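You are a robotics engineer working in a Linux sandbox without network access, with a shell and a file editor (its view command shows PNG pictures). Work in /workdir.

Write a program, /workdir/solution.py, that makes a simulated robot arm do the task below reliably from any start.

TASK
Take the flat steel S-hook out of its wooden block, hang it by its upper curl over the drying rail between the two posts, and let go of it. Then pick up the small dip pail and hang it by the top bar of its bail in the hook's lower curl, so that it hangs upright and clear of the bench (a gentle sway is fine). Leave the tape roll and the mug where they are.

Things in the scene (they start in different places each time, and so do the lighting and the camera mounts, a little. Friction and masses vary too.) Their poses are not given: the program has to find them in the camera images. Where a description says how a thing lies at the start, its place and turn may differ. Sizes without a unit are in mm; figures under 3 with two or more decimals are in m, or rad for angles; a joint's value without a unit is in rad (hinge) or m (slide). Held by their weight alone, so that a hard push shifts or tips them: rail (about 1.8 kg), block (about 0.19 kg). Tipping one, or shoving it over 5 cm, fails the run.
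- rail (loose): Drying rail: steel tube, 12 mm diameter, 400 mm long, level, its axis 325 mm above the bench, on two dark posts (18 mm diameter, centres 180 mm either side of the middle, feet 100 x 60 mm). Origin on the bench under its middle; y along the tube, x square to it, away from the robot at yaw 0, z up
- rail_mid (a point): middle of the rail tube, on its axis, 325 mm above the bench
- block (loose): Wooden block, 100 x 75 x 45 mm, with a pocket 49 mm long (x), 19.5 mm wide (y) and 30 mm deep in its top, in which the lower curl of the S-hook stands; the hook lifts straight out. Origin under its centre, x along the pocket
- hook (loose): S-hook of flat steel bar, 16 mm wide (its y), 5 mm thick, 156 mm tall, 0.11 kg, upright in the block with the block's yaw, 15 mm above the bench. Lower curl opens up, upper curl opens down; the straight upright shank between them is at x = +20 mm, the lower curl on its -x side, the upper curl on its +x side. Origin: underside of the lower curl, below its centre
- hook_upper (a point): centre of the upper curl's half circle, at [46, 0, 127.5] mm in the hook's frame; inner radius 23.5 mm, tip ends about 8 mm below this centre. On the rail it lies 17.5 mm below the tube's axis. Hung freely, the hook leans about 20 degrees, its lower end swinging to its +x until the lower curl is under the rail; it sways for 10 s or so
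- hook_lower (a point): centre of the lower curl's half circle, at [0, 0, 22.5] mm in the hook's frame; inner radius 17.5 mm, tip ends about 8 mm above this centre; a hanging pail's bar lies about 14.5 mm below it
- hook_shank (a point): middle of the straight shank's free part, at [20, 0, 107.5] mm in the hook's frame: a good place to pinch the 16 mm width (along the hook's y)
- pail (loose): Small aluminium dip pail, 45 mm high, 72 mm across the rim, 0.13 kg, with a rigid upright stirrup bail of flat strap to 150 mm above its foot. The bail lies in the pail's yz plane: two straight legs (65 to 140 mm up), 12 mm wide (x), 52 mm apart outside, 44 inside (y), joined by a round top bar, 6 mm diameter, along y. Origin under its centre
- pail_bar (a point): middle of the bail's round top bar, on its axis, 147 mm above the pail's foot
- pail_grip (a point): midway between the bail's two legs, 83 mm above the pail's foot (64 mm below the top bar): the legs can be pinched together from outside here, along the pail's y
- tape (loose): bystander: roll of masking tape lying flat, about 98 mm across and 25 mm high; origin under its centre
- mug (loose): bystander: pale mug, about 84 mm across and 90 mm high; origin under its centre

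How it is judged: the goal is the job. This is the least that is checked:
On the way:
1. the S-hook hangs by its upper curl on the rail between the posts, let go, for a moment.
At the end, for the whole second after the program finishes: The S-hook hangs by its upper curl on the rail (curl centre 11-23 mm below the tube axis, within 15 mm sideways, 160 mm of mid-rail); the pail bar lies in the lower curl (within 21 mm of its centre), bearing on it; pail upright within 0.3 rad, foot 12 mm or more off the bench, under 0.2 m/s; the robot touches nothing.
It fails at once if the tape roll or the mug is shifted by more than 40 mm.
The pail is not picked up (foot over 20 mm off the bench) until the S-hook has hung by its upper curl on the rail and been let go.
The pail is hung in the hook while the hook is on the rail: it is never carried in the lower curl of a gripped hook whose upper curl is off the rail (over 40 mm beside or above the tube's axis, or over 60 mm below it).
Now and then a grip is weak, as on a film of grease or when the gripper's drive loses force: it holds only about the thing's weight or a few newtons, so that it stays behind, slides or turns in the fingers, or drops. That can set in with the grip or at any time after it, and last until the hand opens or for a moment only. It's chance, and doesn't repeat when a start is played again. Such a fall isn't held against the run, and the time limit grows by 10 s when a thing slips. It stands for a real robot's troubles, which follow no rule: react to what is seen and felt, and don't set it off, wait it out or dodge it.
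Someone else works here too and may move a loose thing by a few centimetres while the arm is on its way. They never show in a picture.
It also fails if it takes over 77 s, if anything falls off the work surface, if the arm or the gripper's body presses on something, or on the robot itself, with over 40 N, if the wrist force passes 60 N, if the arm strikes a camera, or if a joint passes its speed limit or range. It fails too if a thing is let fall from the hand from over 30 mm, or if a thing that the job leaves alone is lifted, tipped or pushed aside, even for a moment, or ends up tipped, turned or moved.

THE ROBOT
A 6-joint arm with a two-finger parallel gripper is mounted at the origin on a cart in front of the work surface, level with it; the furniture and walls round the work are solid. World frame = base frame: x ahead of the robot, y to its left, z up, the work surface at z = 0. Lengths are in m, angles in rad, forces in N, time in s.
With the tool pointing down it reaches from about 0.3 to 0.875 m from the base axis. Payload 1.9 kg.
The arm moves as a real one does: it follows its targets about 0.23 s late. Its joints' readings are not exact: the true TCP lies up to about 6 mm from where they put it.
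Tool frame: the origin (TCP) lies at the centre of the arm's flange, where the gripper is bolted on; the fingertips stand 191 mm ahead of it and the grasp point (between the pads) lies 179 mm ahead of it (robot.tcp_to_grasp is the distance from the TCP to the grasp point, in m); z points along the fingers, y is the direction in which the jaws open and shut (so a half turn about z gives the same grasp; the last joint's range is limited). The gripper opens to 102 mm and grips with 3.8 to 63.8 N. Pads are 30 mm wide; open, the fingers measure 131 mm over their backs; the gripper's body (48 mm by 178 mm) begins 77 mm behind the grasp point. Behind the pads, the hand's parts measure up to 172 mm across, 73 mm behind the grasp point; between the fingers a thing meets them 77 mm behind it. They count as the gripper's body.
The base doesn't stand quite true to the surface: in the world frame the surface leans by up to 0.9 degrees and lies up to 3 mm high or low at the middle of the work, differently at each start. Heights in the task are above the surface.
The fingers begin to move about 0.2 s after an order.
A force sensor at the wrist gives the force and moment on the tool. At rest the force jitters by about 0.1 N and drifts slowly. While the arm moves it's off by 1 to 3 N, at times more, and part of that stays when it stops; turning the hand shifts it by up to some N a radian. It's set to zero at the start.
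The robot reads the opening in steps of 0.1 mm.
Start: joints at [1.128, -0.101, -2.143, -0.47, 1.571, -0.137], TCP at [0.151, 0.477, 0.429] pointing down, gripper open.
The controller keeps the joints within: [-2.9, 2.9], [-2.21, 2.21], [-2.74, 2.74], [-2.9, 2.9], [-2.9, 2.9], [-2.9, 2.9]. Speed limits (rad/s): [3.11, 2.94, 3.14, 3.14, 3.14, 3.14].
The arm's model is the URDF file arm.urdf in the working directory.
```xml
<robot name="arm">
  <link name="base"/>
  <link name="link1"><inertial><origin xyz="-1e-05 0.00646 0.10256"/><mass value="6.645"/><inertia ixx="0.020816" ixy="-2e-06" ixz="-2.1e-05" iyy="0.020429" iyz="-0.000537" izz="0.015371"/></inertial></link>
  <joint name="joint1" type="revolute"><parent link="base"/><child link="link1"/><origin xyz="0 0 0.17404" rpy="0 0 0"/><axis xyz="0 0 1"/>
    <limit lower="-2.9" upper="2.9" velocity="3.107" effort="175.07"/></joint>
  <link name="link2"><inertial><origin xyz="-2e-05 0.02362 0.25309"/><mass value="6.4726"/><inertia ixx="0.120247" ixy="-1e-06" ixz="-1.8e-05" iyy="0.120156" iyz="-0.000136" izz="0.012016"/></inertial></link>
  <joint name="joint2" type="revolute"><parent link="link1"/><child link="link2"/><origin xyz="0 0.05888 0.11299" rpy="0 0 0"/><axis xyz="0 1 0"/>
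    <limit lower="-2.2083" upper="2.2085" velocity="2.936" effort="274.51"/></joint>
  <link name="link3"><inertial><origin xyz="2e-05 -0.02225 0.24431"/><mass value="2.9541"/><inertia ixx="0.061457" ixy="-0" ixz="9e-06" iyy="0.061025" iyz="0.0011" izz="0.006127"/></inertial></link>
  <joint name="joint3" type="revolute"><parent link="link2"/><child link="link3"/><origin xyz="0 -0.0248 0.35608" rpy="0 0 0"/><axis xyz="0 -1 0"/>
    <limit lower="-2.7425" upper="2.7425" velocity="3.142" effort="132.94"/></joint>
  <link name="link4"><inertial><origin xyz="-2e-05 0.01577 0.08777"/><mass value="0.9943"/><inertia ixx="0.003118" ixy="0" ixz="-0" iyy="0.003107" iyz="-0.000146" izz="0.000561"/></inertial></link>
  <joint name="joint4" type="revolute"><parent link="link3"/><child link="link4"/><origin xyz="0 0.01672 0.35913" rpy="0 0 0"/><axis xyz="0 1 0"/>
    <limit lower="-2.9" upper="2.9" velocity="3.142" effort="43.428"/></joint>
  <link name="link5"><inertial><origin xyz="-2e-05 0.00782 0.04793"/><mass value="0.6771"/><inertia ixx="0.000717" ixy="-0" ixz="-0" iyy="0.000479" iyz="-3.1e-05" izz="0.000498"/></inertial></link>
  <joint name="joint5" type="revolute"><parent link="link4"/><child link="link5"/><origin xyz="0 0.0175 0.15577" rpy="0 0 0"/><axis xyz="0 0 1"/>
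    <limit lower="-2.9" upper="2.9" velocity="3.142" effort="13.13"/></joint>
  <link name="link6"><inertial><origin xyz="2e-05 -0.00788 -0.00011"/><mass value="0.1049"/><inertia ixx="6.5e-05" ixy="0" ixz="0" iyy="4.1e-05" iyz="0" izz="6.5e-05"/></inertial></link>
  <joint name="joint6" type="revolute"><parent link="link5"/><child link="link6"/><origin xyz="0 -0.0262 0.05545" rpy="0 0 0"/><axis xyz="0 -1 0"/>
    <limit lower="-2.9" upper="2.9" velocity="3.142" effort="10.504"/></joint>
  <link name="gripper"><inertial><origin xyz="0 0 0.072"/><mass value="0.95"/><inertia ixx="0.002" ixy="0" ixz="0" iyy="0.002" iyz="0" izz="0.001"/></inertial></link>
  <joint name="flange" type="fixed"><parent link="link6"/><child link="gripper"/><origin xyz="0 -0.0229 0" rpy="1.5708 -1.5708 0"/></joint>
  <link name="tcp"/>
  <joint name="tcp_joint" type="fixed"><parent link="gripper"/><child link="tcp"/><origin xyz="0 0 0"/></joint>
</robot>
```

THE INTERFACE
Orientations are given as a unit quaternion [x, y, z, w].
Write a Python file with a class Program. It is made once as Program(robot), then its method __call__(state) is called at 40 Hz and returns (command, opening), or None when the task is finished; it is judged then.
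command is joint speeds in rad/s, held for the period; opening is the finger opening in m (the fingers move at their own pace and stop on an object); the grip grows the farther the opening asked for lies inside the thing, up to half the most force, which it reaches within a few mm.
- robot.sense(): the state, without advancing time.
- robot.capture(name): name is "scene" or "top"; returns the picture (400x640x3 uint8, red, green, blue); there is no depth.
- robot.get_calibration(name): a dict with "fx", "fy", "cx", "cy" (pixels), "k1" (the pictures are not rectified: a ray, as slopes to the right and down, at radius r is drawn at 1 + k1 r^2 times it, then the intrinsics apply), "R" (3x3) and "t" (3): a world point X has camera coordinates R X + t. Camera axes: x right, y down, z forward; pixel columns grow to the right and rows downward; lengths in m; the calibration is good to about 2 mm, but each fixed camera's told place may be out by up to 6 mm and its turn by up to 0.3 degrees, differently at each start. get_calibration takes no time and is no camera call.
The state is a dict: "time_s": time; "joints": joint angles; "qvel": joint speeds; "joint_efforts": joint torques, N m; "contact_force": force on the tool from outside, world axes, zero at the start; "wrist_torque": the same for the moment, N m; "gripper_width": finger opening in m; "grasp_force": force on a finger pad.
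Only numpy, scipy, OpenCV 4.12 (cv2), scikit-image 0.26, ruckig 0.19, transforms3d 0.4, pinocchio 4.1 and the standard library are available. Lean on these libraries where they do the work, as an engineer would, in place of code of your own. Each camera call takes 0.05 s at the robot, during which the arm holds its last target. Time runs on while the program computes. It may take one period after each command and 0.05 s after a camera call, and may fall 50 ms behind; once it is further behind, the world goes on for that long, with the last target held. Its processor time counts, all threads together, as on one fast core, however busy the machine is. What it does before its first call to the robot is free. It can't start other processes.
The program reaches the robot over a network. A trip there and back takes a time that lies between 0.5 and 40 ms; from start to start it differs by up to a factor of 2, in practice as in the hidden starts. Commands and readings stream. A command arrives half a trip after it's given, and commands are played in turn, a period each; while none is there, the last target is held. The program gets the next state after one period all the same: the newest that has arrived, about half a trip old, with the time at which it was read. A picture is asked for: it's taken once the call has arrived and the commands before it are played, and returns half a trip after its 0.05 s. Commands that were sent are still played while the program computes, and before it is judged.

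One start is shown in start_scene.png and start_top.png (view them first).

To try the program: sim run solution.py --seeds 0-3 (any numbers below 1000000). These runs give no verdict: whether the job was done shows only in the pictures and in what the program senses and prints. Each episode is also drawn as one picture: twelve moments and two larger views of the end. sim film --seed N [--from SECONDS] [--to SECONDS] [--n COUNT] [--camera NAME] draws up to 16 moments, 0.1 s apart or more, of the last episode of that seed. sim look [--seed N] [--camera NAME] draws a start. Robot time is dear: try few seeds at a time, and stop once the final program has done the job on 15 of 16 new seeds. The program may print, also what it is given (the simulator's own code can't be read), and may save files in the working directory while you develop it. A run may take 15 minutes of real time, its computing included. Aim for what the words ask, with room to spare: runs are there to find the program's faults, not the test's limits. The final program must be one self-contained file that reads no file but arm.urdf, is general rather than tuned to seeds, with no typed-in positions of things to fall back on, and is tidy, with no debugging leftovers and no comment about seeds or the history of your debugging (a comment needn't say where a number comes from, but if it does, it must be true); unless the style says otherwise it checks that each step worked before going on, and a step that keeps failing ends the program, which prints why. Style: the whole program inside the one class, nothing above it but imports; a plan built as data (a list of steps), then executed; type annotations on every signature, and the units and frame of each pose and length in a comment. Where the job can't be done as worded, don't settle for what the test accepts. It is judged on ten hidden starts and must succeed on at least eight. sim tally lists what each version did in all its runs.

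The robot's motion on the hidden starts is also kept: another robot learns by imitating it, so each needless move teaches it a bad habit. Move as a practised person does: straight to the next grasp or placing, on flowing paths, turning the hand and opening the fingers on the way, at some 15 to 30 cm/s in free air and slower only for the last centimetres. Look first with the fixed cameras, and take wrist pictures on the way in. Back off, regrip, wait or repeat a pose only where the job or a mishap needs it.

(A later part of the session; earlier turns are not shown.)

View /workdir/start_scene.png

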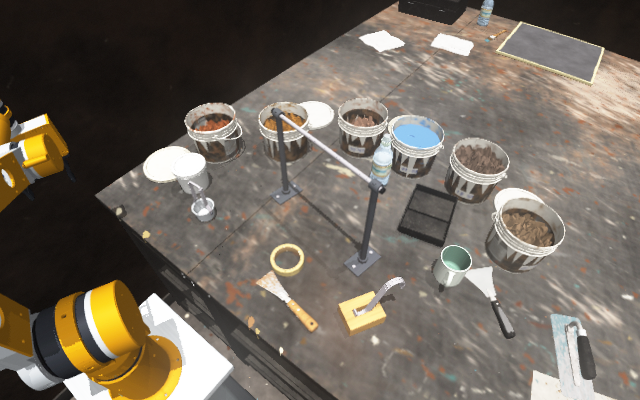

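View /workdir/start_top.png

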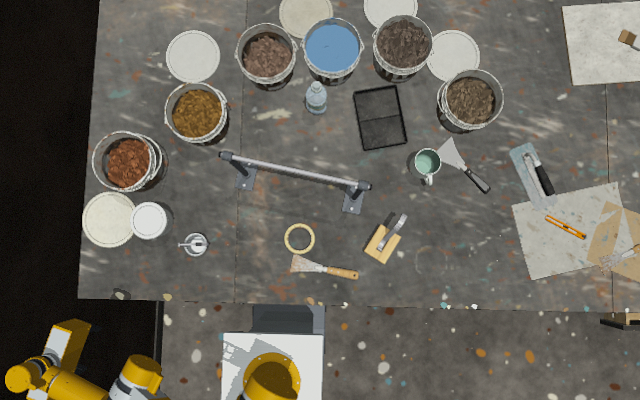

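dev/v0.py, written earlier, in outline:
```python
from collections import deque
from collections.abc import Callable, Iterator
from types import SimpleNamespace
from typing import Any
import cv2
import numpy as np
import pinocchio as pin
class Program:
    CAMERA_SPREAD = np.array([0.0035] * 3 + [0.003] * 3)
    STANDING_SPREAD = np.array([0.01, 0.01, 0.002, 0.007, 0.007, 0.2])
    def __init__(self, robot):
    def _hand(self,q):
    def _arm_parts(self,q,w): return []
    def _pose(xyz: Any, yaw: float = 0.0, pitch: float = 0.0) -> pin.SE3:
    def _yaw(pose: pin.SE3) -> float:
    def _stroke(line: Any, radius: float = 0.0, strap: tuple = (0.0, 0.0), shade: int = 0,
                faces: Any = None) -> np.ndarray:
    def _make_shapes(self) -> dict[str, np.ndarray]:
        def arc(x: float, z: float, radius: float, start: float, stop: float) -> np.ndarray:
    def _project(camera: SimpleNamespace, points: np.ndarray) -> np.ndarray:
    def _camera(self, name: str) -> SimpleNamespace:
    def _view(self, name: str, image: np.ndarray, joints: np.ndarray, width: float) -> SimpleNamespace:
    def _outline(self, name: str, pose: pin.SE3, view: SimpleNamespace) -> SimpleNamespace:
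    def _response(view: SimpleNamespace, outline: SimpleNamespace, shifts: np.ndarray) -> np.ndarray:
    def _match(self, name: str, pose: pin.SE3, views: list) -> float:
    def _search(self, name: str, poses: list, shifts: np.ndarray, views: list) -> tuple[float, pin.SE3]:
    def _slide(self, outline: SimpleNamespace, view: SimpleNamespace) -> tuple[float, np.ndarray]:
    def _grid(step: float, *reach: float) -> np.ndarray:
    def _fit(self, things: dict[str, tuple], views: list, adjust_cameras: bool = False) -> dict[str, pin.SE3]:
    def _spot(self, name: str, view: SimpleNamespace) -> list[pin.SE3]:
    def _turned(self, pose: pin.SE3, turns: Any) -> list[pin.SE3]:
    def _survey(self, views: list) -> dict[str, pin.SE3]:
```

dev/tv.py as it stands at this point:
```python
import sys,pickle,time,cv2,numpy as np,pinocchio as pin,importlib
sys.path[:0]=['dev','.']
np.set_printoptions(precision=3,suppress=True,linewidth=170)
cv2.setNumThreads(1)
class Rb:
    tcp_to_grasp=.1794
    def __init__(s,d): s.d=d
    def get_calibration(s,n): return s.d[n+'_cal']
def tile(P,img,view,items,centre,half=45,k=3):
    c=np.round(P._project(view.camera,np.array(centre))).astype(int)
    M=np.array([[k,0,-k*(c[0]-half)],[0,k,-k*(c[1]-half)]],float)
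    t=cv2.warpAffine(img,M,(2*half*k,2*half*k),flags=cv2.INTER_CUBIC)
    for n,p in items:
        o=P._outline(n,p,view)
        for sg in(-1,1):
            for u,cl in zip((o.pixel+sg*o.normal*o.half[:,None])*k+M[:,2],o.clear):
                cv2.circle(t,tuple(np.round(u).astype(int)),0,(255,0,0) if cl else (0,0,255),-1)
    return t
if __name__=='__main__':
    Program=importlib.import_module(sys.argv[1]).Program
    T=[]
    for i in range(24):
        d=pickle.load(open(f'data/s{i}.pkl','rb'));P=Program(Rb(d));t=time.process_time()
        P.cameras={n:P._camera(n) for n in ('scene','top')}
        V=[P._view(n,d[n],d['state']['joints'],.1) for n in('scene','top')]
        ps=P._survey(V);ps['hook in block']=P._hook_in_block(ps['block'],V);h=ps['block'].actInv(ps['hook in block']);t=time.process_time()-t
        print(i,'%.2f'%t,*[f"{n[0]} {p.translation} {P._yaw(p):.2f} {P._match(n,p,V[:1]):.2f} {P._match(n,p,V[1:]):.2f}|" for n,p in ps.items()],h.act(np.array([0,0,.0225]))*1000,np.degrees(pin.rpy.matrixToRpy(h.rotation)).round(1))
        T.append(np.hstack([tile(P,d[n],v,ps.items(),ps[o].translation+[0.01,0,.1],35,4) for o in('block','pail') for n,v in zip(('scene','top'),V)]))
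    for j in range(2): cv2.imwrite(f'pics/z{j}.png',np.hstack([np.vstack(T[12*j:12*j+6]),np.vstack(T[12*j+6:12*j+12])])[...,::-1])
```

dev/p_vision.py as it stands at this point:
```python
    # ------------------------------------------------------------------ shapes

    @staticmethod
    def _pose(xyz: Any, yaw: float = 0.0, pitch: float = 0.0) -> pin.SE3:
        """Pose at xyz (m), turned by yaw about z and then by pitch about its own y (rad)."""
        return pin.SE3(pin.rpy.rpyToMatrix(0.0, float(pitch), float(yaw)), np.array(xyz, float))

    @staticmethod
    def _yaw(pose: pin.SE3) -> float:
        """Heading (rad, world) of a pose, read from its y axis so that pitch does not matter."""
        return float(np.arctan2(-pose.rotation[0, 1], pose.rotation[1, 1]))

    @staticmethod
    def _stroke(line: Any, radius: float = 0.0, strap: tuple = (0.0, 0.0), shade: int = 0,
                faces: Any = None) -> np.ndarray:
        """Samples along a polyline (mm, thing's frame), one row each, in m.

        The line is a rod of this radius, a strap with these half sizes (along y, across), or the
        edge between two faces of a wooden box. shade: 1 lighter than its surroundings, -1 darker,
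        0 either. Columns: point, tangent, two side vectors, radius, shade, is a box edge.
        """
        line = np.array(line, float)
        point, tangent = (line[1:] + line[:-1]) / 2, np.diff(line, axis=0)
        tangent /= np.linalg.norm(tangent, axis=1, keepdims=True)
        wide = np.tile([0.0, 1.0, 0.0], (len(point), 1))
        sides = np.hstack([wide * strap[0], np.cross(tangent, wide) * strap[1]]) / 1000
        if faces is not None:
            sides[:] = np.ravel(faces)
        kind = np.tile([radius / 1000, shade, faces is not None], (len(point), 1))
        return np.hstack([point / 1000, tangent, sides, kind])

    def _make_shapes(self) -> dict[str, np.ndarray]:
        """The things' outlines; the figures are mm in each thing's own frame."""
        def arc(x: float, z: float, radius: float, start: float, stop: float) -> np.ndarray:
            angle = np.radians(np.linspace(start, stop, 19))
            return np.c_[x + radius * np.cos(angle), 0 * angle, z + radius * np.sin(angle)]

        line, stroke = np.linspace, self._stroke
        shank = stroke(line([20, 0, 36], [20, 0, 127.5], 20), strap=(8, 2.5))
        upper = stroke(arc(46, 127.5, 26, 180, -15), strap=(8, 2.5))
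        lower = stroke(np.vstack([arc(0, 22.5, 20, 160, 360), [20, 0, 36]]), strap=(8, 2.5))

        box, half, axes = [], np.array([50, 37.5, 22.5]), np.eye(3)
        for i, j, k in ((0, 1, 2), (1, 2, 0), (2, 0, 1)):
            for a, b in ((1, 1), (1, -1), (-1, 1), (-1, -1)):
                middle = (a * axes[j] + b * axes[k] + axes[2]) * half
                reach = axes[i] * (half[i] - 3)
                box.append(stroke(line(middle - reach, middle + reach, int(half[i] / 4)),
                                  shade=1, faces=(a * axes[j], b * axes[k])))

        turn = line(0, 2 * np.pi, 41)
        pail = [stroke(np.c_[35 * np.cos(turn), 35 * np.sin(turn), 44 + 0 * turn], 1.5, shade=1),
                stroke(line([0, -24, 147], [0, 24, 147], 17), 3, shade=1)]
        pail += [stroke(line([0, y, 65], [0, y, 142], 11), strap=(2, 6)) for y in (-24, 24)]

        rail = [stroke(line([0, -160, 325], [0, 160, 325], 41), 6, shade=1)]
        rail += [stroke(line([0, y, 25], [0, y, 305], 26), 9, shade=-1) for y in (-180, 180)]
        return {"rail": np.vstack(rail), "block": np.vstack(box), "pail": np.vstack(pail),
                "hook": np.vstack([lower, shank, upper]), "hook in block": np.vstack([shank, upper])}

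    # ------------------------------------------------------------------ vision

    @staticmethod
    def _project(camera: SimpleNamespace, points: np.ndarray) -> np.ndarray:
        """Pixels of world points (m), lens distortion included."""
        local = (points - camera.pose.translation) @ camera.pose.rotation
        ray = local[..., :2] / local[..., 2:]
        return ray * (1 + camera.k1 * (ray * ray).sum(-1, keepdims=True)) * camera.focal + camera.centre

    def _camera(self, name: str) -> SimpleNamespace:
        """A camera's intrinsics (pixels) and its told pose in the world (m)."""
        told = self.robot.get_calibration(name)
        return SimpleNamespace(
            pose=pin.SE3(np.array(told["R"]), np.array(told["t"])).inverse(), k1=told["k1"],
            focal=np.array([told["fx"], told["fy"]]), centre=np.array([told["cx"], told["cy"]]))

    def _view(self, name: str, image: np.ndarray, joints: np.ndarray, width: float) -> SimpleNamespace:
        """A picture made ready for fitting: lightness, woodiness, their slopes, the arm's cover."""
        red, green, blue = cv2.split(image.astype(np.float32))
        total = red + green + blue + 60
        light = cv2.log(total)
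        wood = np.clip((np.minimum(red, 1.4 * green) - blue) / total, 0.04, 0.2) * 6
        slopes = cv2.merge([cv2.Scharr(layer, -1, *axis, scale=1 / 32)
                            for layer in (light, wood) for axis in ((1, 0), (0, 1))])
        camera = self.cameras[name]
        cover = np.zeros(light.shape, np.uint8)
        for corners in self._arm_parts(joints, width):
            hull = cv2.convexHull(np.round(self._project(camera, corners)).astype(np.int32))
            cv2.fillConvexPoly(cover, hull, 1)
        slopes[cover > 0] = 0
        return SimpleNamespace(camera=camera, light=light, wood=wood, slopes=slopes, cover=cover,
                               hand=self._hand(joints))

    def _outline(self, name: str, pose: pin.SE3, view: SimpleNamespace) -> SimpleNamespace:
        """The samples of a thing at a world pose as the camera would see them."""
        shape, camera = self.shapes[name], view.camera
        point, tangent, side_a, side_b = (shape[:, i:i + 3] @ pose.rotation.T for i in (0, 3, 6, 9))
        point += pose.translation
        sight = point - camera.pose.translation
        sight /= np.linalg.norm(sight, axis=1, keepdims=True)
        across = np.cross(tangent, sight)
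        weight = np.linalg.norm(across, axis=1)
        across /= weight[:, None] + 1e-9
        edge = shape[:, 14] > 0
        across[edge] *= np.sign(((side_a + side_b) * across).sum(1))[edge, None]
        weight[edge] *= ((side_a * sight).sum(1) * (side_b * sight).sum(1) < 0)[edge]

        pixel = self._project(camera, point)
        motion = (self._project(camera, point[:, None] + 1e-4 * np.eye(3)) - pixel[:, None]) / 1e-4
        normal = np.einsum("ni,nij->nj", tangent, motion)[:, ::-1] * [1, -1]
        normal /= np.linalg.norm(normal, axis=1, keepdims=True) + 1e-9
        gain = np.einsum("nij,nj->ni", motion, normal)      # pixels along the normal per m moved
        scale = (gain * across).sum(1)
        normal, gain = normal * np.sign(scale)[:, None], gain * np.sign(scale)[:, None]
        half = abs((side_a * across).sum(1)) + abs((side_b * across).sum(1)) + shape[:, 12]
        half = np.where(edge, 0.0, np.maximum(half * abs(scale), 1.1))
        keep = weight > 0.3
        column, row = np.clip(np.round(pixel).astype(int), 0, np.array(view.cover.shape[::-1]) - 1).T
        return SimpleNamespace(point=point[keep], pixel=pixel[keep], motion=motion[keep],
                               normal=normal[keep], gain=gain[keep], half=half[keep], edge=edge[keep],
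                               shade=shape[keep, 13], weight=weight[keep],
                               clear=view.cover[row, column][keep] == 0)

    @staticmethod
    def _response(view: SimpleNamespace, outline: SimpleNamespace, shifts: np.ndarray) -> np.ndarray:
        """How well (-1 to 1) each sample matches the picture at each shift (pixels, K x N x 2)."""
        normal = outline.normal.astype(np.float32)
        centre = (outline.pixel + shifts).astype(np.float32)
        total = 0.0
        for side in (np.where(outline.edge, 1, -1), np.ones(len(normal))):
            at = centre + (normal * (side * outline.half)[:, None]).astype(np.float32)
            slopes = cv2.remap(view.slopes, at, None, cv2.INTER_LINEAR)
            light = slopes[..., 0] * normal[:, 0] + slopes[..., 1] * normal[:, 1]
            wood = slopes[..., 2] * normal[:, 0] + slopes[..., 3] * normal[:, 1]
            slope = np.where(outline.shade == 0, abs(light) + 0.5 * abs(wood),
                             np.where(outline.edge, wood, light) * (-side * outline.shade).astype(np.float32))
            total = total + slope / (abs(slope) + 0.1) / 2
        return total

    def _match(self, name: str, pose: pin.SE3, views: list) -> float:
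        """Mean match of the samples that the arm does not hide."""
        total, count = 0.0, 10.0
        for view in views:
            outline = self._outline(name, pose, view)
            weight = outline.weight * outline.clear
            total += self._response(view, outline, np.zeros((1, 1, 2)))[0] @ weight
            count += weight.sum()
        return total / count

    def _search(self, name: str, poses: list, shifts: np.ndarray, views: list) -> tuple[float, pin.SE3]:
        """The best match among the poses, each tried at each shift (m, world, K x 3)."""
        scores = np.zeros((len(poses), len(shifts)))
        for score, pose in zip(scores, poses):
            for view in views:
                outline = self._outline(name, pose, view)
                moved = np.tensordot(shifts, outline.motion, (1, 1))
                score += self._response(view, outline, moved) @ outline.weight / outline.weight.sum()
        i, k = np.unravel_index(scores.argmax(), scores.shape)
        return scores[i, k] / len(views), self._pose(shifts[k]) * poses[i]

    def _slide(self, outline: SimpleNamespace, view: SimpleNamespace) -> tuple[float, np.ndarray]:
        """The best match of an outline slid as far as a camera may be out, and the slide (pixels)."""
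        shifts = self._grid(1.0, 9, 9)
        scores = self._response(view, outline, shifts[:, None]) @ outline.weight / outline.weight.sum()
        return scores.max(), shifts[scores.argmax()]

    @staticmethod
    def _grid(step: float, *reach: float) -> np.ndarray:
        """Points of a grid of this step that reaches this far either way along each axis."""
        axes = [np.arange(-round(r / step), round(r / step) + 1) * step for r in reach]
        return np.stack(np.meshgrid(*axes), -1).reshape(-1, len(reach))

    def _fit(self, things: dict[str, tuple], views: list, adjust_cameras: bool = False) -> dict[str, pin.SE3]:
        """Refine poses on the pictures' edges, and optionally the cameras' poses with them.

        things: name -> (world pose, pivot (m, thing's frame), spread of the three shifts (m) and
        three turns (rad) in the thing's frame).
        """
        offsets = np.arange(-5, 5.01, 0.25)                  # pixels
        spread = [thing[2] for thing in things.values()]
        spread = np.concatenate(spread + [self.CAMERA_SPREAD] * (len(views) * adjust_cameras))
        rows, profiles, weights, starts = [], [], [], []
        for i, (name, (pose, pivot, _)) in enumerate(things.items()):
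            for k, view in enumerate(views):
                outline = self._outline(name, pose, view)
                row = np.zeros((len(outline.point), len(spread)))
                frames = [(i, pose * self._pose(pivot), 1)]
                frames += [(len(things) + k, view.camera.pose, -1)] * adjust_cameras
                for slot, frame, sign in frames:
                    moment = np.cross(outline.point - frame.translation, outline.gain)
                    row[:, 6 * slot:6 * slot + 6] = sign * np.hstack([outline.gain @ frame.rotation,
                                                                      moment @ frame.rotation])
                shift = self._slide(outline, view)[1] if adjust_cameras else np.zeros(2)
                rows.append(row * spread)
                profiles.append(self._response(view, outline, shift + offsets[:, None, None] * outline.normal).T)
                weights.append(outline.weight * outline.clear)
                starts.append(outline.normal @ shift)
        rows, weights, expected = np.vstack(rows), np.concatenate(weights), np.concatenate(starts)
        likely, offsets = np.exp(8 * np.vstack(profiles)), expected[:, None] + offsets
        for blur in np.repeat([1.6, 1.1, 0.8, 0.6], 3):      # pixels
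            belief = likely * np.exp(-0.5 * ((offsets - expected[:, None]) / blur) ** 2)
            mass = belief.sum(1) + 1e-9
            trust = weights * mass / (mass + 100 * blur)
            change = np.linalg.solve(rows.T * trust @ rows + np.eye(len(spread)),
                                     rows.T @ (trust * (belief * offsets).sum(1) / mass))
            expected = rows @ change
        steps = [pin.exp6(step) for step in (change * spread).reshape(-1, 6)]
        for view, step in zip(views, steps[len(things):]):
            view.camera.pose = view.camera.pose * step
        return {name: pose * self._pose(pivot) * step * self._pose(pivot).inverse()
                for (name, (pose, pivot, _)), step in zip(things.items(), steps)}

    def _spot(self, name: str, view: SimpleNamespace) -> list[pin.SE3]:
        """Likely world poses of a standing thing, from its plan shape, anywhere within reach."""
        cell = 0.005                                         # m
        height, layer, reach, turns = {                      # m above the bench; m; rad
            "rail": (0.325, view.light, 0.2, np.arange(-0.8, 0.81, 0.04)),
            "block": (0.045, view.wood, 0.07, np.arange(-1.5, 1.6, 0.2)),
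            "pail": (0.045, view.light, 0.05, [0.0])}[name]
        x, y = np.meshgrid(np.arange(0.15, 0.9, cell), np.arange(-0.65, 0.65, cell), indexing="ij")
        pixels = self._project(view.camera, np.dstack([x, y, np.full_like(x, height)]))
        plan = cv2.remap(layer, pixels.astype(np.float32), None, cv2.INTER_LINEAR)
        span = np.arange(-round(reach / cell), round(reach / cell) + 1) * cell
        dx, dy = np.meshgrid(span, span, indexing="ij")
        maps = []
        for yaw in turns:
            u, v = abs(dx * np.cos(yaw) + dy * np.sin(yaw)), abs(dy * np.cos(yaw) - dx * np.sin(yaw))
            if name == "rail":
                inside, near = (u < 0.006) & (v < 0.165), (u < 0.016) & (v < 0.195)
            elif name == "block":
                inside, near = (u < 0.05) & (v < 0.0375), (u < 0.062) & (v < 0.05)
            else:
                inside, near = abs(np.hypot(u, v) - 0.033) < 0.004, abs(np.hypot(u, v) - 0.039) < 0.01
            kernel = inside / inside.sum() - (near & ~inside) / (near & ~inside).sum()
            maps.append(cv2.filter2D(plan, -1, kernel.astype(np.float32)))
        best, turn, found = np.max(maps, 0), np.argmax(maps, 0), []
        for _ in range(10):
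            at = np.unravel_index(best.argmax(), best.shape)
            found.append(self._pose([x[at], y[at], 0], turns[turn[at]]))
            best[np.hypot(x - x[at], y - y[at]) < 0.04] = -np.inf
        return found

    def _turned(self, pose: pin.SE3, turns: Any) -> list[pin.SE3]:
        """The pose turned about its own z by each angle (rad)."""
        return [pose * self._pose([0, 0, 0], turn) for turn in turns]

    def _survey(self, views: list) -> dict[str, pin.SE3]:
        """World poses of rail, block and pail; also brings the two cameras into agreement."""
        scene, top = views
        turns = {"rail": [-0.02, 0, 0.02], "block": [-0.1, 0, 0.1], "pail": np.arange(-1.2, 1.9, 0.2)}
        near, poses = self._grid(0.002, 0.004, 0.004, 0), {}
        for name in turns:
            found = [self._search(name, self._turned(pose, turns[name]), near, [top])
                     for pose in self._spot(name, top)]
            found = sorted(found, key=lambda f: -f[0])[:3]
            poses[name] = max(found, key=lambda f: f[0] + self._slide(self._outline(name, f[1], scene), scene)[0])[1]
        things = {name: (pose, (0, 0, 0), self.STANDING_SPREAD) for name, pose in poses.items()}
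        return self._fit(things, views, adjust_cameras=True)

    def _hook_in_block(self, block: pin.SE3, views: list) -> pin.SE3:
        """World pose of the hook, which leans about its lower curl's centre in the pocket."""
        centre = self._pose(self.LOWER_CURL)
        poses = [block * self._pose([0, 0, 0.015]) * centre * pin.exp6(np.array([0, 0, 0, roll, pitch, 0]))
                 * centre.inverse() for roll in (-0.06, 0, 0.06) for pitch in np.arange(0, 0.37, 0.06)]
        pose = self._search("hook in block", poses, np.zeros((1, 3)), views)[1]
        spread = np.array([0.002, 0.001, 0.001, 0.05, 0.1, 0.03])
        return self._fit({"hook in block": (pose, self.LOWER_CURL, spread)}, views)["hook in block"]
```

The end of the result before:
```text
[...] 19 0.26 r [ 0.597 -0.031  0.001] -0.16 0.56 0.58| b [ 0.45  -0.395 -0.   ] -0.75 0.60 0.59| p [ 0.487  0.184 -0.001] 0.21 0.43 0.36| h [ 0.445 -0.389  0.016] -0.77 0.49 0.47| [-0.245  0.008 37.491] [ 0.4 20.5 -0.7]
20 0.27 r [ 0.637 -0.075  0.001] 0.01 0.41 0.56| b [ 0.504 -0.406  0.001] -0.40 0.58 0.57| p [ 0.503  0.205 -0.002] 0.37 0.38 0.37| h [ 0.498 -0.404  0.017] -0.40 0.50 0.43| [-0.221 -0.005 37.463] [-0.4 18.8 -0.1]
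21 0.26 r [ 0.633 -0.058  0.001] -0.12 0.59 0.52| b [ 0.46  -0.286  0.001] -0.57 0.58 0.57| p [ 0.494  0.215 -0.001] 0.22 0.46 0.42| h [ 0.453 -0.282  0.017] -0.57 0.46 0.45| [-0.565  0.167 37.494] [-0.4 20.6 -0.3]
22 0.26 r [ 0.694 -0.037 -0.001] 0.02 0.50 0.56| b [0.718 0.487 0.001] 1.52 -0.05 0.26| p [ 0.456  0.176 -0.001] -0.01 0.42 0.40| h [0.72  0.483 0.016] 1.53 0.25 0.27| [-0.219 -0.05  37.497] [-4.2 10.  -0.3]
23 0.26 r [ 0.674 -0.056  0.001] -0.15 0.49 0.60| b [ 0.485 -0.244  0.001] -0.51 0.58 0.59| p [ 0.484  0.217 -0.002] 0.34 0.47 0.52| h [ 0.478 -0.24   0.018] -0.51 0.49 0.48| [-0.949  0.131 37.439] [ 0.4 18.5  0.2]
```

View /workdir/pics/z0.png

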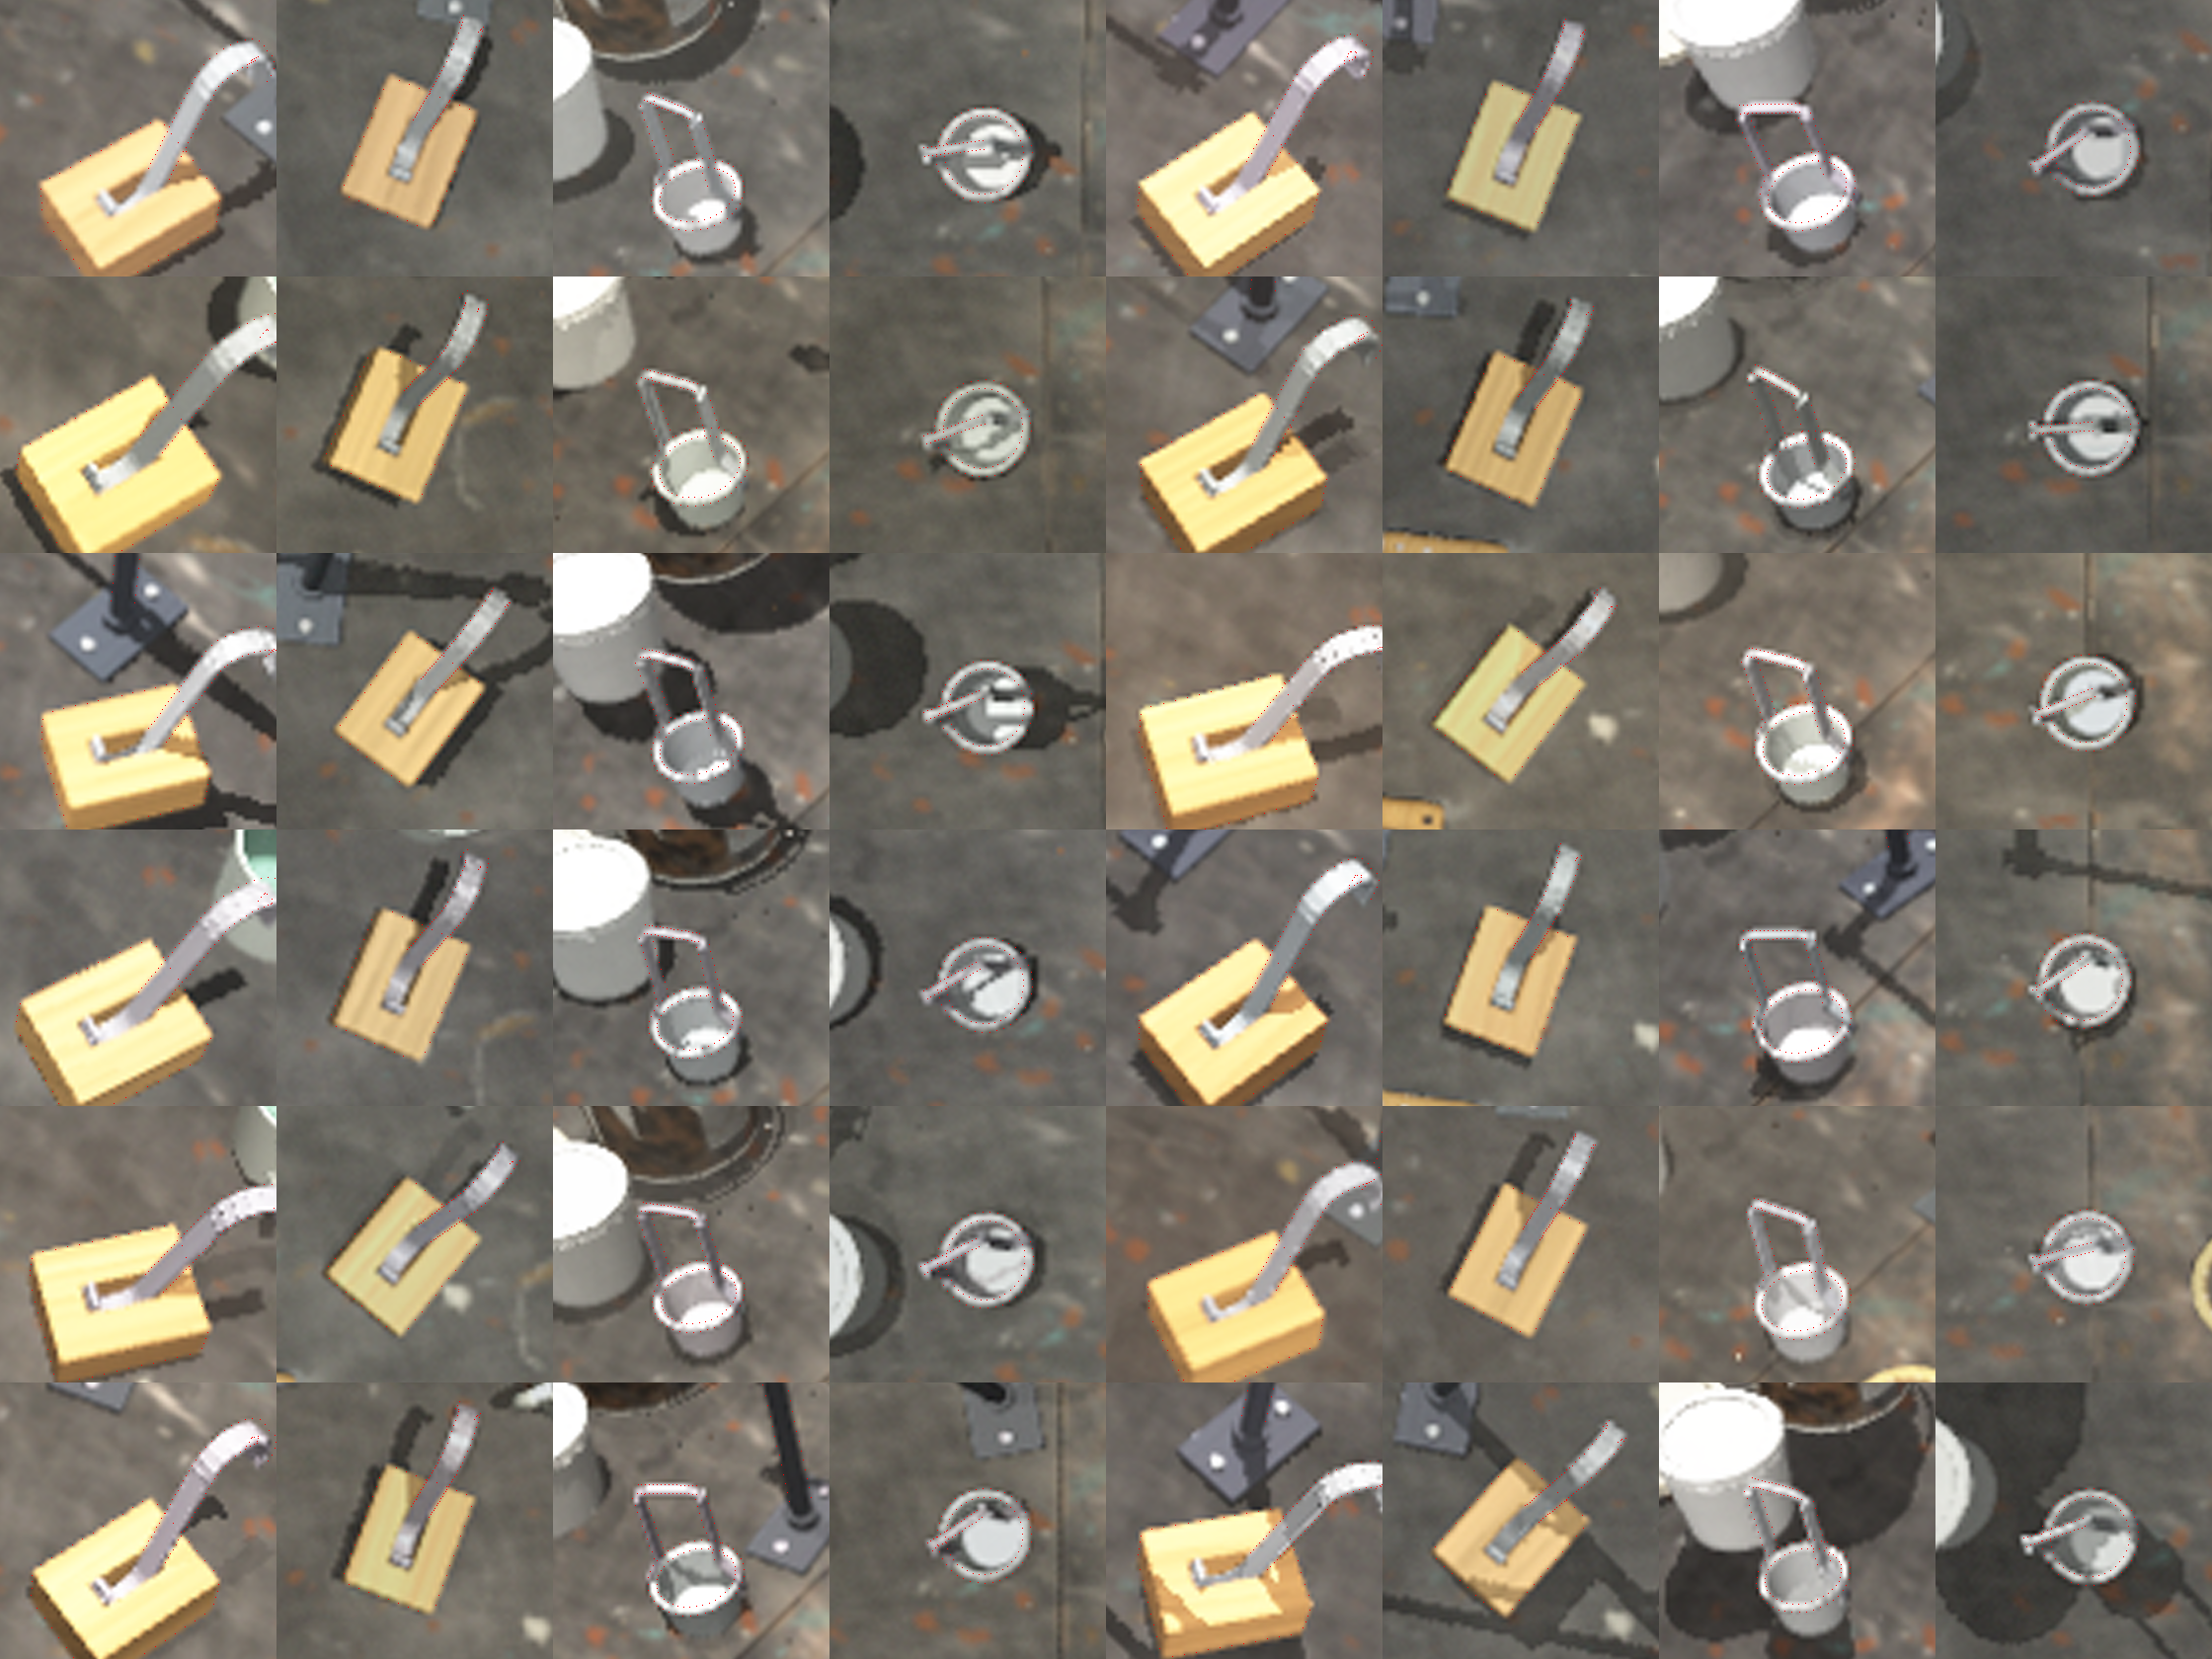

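```bash
cd /workdir; cat > dev/p_top.py <<'E'
    DT = 0.025
    LOWER_CURL = np.array([0.0, 0.0, 0.0225])
    UPPER_CURL = np.array([0.046, 0.0, 0.1275])
    HOOK_GRIP = np.array([0.020, 0.0, 0.080])
    PAIL_BAR = np.array([0.0, 0.0, 0.147])
    PAIL_GRIP = np.array([-0.002, 0.0, 0.088])
    CAMERA_SPREAD = np.array([0.0035] * 3 + [0.003] * 3)
    STANDING_SPREAD = np.array([0.01, 0.01, 0.002, 0.007, 0.007, 0.2])

    def __init__(self, robot: Any) -> None:
        cv2.setNumThreads(1)
        self.robot = robot
        self.model = pin.buildModelFromUrdf("arm.urdf")
        self.data = self.model.createData()
        self.shapes = self._make_shapes()
        self.cameras = {name: self._camera(name) for name in ("scene", "top")}
        self.state = robot.sense()
        self.target = np.array(self.state["joints"])
        self.aim = self.target.copy()
        self.path = deque()
        self.recent = deque([self.aim] * 18, 18)
        self.window = np.hanning(20)[1:-1] / np.hanning(20).sum()
        self.opening = 0.1
        self.run = self._execute()

    def __call__(self, state):
        self.state = state
        if next(self.run, True):
            return None
        if self.path:
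            self.aim = self.path.popleft()
        self.recent.append(self.aim)
        speed = np.clip((self.window @ np.array(self.recent) - self.target) / self.DT, -2.5, 2.5)
        self.target = self.target + speed * self.DT
        return speed, self.opening

    def _hand(self, joints):
        pin.framesForwardKinematics(self.model, self.data, joints)
        return self.data.oMf[self.model.getFrameId("tcp")] * self._pose([0, 0, self.robot.tcp_to_grasp])

    def _solve(self, hand, joints):
        goal, frame = hand * self._pose([0, 0, -self.robot.tcp_to_grasp]), self.model.getFrameId("tcp")
        for _ in range(80):
            pin.framesForwardKinematics(self.model, self.data, joints)
            error = pin.log6(self.data.oMf[frame].actInv(goal)).vector
            if np.linalg.norm(error) < 1e-5:
                return joints
            jacobian = pin.computeFrameJacobian(self.model, self.data, joints, frame)
            step = jacobian.T @ np.linalg.solve(jacobian @ jacobian.T + 1e-6 * np.eye(6), error)
            joints = joints + step * min(1.0, 0.2 / abs(step).max())
        raise RuntimeError("out of reach")

    def _arm_parts(self, joints, width):
        return []

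    def _route(self, *legs):
        joints = self.path[-1] if self.path else self.aim
        start = self._hand(joints)
        for goal, speed, *via in legs:
            corner = via[0] if via else (start.translation + goal.translation) / 2
            s = np.linspace(0, 1, 30)[:, None]
            curve = (1 - s) ** 2 * start.translation + 2 * s * (1 - s) * corner + s ** 2 * goal.translation
            along = np.r_[0, np.cumsum(np.linalg.norm(np.diff(curve, axis=0), axis=1) + 1e-9)]
            turn = pin.log3(start.rotation.T @ goal.rotation)
            count = int(np.ceil(max(along[-1] / speed, np.linalg.norm(turn) / 0.9) / self.DT))
            for share in np.arange(1, count + 1) / count:
                place = np.array([np.interp(share * along[-1], along, axis) for axis in curve.T])
                joints = self._solve(pin.SE3(start.rotation @ pin.exp3(turn * share), place), joints)
                self.path.append(joints)
            start = goal

    def _swing(self, goal):
        heading = np.arctan2(goal.translation[1], goal.translation[0])
        end = self._solve(goal, np.array([heading, 0.5, -1.6, 1.7, -1.57, 0.0]))
        start = self.aim
        s = np.linspace(0, 1, 200)[:, None]
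        corner = (start + end) / 2
        corner[1:3] = [-0.25, -2.0]
        corner[3] = 1.3
        curve = (1 - s) ** 2 * start + 2 * s * (1 - s) * corner + s ** 2 * end
        tips = np.array([self._hand(q).translation for q in curve])
        times = np.maximum(np.linalg.norm(np.diff(tips, axis=0), axis=1) / 0.3, abs(np.diff(curve, axis=0)).max(1) / 1.3)
        times = np.r_[0, np.cumsum(times)]
        ticks = np.linspace(0, times[-1], int(times[-1] / self.DT) + 1)[1:]
        self.path.extend(np.array([np.interp(ticks, times, axis) for axis in curve.T]).T)

    def _wait(self, t):
        for _ in range(round(t / self.DT)):
            yield

    def _go(self, t=0.0):
        while self.path:
            yield
        yield from self._wait(t)

    def _look(self, tag, names=("scene", "top")):
        views = []
        for name in names:
            image = self.robot.capture(name)
            state = self.robot.sense()
            self.shots.append((tag, name, image, state, self.state))
            views.append(self._view(name, image, state["joints"], state["gripper_width"]))
        return views

    def _execute(self):
        self.shots = []
        P = self._pose
        views = self._look("first")
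        self.poses = poses = self._survey(views)
        hook = self._hook_in_block(poses["block"], views)
        grasp = P(hook.act(self.HOOK_GRIP), self._yaw(hook), np.pi - np.radians(55))
        self._swing(grasp * P([0, 0, -0.09]))
        self.opening = 0.07
        yield from self._wait(1.5)
        self._look("swing")
        yield from self._go()
        self._look("prehook", ["scene"])
        self._route((grasp * P([0, 0, -0.02]), 0.15), (grasp, 0.06))
        yield from self._go(0.8)
        self._look("athook")
        self.opening = 0.0
        yield from self._wait(1.2)
        held = grasp.actInv(hook)
        rail = poses["rail"]
        def at(x, z):
            return rail * P([x, 0, 0.325 + z], 0, -np.radians(23)) * P(-self.UPPER_CURL) * held.inverse()
        up = P([0, 0, 0.05]) * grasp
        self._route((up, 0.12), (at(-0.07, 0.017), 0.25, (at(-0.2,0).translation+up.translation)/2+[-0.03,0,0.06]))
        yield from self._go(0.8)
        self._look("prehang")
        self._route((at(0, 0.017), 0.08), (at(0, -0.004), 0.05), (at(0, -0.024), 0.015))
        while len(self.path) > 30: yield
        base = self.state["contact_force"][2]
        for _ in range(70):
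            yield
            if self.state["contact_force"][2] - base > 3:
                print("contact", self.state["time_s"])
                self.path.clear(); self.aim = np.array(self.state["joints"]); self.recent.extend([self.aim] * 9)
                break
        yield from self._wait(0.6)
        self._look("hung")
        self.opening = 0.05
        yield from self._wait(0.8)
        here = self._hand(self.aim)
        hung = here * held
        pail = poses["pail"]
        grasp = pail * P(self.PAIL_GRIP, 0, np.pi - np.radians(60))
        pre = P([0, 0, 0.03]) * grasp * P([0, 0, -0.07])
        self._route((here * P([0, 0, -0.04]), 0.15), (pre, 0.25, (here * P([0, 0, -0.2])).translation + [0, 0.1, 0]))
        yield from self._wait(0.8)
        self.opening = 0.095
        yield from self._go(0.6)
        self._look("prepail")
        self._route((grasp * P([0, 0, -0.02]), 0.15), (grasp, 0.06))
        yield from self._go(0.8)
        self._look("atpail")
        self.opening = 0.03
        yield from self._wait(1.2)
        held = grasp.actInv(pail)
        curl = P(hung.act(self.LOWER_CURL), self._yaw(rail))
        def at(x, z):
            return curl * P(np.array([x, 0, z]) - self.PAIL_BAR) * held.inverse()
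        self._route((at(-0.07, 0.017), 0.2, grasp.translation + [-0.02, -0.02, 0.08]))
        yield from self._go(0.8)
        self._look("prepailhang")
        self._route((at(-0.002, 0.017), 0.08), (at(0, -0.002), 0.05), (at(0, -0.024), 0.015))
        while len(self.path) > 40: yield
        base = self.state["contact_force"][2]
        for _ in range(80):
            yield
            if self.state["contact_force"][2] - base > 3:
                print("contact", self.state["time_s"])
                self.path.clear(); self.aim = np.array(self.state["joints"]); self.recent.extend([self.aim] * 9)
                break
        yield from self._wait(0.6)
        self._look("pailhung")
        self.opening = 0.09
        yield from self._wait(0.8)
        self._route((self._hand(self.aim) * P([0, 0, -0.09]), 0.15))
        yield from self._go(0.8)
        self._look("end")

E
cat > dev/p_log.py <<'E'

import pickle,os,time,traceback
_Base=Program
class Program(_Base):
    def __init__(s,robot):
        s.log=[];s.notes=[]
        super().__init__(robot)
    def __call__(s,state):
        t=time.process_time()
        try: out=super().__call__(state)
        except Exception:
            traceback.print_exc();out=None
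        s.log.append(dict(state,target=s.target.copy(),opening=s.opening,cpu=time.process_time()-t))
        if out is None:
            pickle.dump(dict(log=s.log,shots=s.shots,notes=s.notes,poses=s.poses,cams=s.cameras,scene_cal=s.robot.get_calibration('scene'),top_cal=s.robot.get_calibration('top')),open('data/last.pkl','wb'))
        return out
E
sed -i 's/"block": (0.045, view.wood, 0.07/"block": (0.045, view.wood * np.exp(view.light), 0.07/' dev/p_vision.py
cat dev/p_head.py dev/p_top.py dev/p_vision.py > dev/v0.py; cat dev/v0.py dev/p_log.py > dev/v0l.py
cat > dev/sw.py <<'E'
import sys;sys.path[:0]=['dev']
from tv import *
from v0 import Program
Rb.sense=lambda s:s.d['state']
for i in (0,8,20):
    d=pickle.load(open(f'data/s{i}.pkl','rb'));P=Program(Rb(d))
    V=[P._view(n,d[n],d['state']['joints'],.1) for n in('scene','top')]
    ps=P._survey(V);hook=P._hook_in_block(ps['block'],V)
    g=P._pose(hook.act(P.HOOK_GRIP), P._yaw(hook), np.pi - np.radians(55))
    P._swing(g*P._pose([0,0,-.09]));print(len(P.path)/40,g.translation)
    for q in list(P.path)[::14]+[P.path[-1],P._solve(g,P.path[-1])]:
        h=P._hand(q);print(q,h.translation,h.rotation[:,2],P.data.oMi[4].translation,P.data.oMi[6].translation)
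E
python dev/sw.py; python dev/tv.py v0 2>&1 | tail -3
```

```text
3.425 [ 0.533 -0.263  0.084]
[ 1.12  -0.102 -2.142 -0.455  1.557 -0.137] [0.156 0.471 0.248] [ 0.007 -0.018 -1.   ] [0.078 0.278 0.479] [0.154 0.475 0.45 ]
[ 1.012 -0.117 -2.125 -0.251  1.356 -0.14 ] [0.222 0.392 0.23 ] [ 0.085 -0.266 -0.96 ] [0.108 0.268 0.489] [0.205 0.446 0.425]
[ 0.895 -0.126 -2.104 -0.044  1.141 -0.143] [0.276 0.302 0.229] [ 0.123 -0.513 -0.85 ] [0.139 0.254 0.498] [0.252 0.406 0.401]
[ 0.768 -0.129 -2.081  0.171  0.905 -0.146] [0.319 0.207 0.243] [ 0.132 -0.731 -0.67 ] [0.172 0.236 0.507] [0.292 0.355 0.378]
[ 0.622 -0.122 -2.051  0.401  0.636 -0.149] [0.354 0.112 0.271] [ 0.136 -0.892 -0.431] [0.209 0.212 0.515] [0.327 0.292 0.358]
[ 0.443 -0.101 -2.013  0.658  0.305 -0.153] [0.389 0.019 0.306] [ 0.18  -0.97  -0.163] [0.252 0.176 0.521] [0.352 0.215 0.339]
[ 0.208 -0.049 -1.957  0.955 -0.127 -0.159] [ 0.431 -0.071  0.329] [ 0.325 -0.945  0.035] [0.304 0.116 0.524] [0.366 0.121 0.322]
[-0.039  0.033 -1.892  1.22  -0.584 -0.165] [ 0.469 -0.141  0.307] [ 0.518 -0.855 -0.002] [0.35  0.037 0.518] [0.364 0.032 0.307]
[-0.286  0.145 -1.821  1.435 -1.04  -0.171] [ 0.485 -0.192  0.247] [ 0.657 -0.721 -0.221] [ 0.382 -0.059  0.501] [ 0.352 -0.046  0.291]
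[-0.533  0.285 -1.744  1.6   -1.496 -0.177] [ 0.478 -0.223  0.176] [ 0.721 -0.512 -0.467] [ 0.389 -0.171  0.47 ] [ 0.332 -0.119  0.271]
[-0.71   0.403 -1.685  1.687 -1.822 -0.181] [ 0.465 -0.234  0.136] [ 0.754 -0.32  -0.574] [ 0.376 -0.256  0.437] [ 0.312 -0.17   0.252]
[-0.654  0.654 -1.453  1.661 -1.777 -0.147] [ 0.533 -0.263  0.084] [ 0.754 -0.32  -0.574] [ 0.448 -0.279  0.386] [ 0.38  -0.198  0.2  ]
3.4 [ 0.467 -0.346  0.087]
[ 1.12  -0.102 -2.141 -0.455  1.558 -0.137] [0.156 0.472 0.248] [ 0.006 -0.017 -1.   ] [0.078 0.278 0.479] [0.154 0.475 0.45 ]
[ 1.006 -0.117 -2.124 -0.252  1.367 -0.132] [0.222 0.392 0.23 ] [ 0.075 -0.26  -0.963] [0.109 0.267 0.489] [0.207 0.445 0.425]
[ 0.885 -0.127 -2.105 -0.046  1.165 -0.127] [0.276 0.302 0.227] [ 0.1   -0.501 -0.859] [0.141 0.253 0.498] [0.255 0.403 0.401]
[ 0.753 -0.131 -2.083  0.165  0.943 -0.122] [0.316 0.206 0.239] [ 0.094 -0.716 -0.692] [0.175 0.233 0.506] [0.297 0.351 0.379]
[ 0.603 -0.126 -2.056  0.389  0.693 -0.116] [0.347 0.108 0.263] [ 0.078 -0.88  -0.469] [0.211 0.207 0.514] [0.331 0.286 0.358]
[ 0.424 -0.109 -2.023  0.634  0.394 -0.109] [0.373 0.012 0.296] [ 0.09  -0.972 -0.215] [0.252 0.169 0.52 ] [0.355 0.209 0.34 ]
[ 0.191 -0.068 -1.976  0.917  0.005 -0.099] [ 0.403 -0.085  0.323] [ 0.185 -0.983 -0.002] [0.299 0.11  0.524] [0.366 0.114 0.323]
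[-0.082  0.008 -1.916  1.196 -0.451 -0.088] [ 0.431 -0.173  0.309] [ 0.361 -0.933  0.009] [0.343 0.023 0.519] [0.358 0.016 0.308]
[-0.355  0.115 -1.852  1.419 -0.907 -0.078] [ 0.44  -0.24   0.254] [ 0.503 -0.843 -0.191] [ 0.367 -0.082  0.502] [ 0.338 -0.07   0.292]
[-0.627  0.252 -1.783  1.585 -1.363 -0.067] [ 0.426 -0.283  0.181] [ 0.582 -0.677 -0.451] [ 0.362 -0.199  0.471] [ 0.308 -0.146  0.272]
[-0.803  0.356 -1.737  1.663 -1.656 -0.06 ] [ 0.41  -0.299  0.138] [ 0.627 -0.527 -0.574] [ 0.339 -0.278  0.442] [ 0.284 -0.192  0.254]
[-0.783  0.611 -1.512  1.631 -1.64  -0.048] [ 0.467 -0.346  0.087] [ 0.627 -0.527 -0.574] [ 0.397 -0.324  0.39 ] [ 0.34  -0.24   0.203]
3.7 [ 0.539 -0.421  0.087]
[ 1.12  -0.102 -2.142 -0.456  1.557 -0.138] [0.156 0.471 0.248] [ 0.007 -0.017 -1.   ] [0.078 0.278 0.479] [0.154 0.475 0.45 ]
[ 1.005 -0.115 -2.125 -0.267  1.36  -0.15 ] [0.226 0.395 0.232] [ 0.087 -0.253 -0.964] [0.109 0.267 0.488] [0.208 0.446 0.427]
[ 0.883 -0.121 -2.101 -0.074  1.151 -0.163] [0.284 0.306 0.231] [ 0.124 -0.491 -0.862] [0.143 0.254 0.497] [0.259 0.406 0.405]
[ 0.75  -0.119 -2.072  0.128  0.924 -0.177] [0.33  0.213 0.245] [ 0.126 -0.706 -0.696] [0.178 0.236 0.507] [0.304 0.356 0.386]
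[ 0.602 -0.107 -2.032  0.342  0.669 -0.192] [0.368 0.118 0.272] [ 0.116 -0.872 -0.476] [0.218 0.211 0.516] [0.344 0.294 0.368]
[ 0.429 -0.078 -1.978  0.578  0.373 -0.211] [0.403 0.025 0.308] [ 0.126 -0.966 -0.224] [0.263 0.176 0.526] [0.377 0.221 0.354]
[ 0.216 -0.023 -1.9    0.845  0.009 -0.233] [ 0.443 -0.067  0.341] [ 0.207 -0.978 -0.003] [0.316 0.121 0.534] [0.401 0.131 0.341]
[-0.042  0.075 -1.788  1.139 -0.434 -0.26 ] [ 0.489 -0.16   0.343] [ 0.378 -0.924  0.058] [0.372 0.035 0.538] [0.412 0.027 0.331]
[-0.309  0.211 -1.652  1.405 -0.892 -0.288] [ 0.518 -0.244  0.299] [ 0.544 -0.833 -0.099] [ 0.414 -0.079  0.532] [ 0.408 -0.076  0.319]
[-0.576  0.383 -1.496  1.634 -1.349 -0.317] [ 0.518 -0.315  0.231] [ 0.643 -0.679 -0.354] [ 0.426 -0.216  0.508] [ 0.388 -0.178  0.302]
[-0.843  0.59  -1.32   1.826 -1.807 -0.345] [ 0.492 -0.369  0.164] [ 0.711 -0.446 -0.544] [ 0.395 -0.367  0.463] [ 0.348 -0.279  0.274]
[-0.977  0.707 -1.224  1.908 -2.036 -0.359] [ 0.471 -0.392  0.138] [ 0.755 -0.317 -0.574] [ 0.36  -0.442  0.431] [ 0.318 -0.328  0.254]
[-0.896  0.955 -0.928  1.932 -1.973 -0.302] [ 0.539 -0.421  0.087] [ 0.755 -0.317 -0.574] [ 0.435 -0.462  0.383] [ 0.386 -0.357  0.203]
    self.state = robot.sense()
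                 ^^^^^^^^^^^
AttributeError: 'Rb' object has no attribute 'sense'
```

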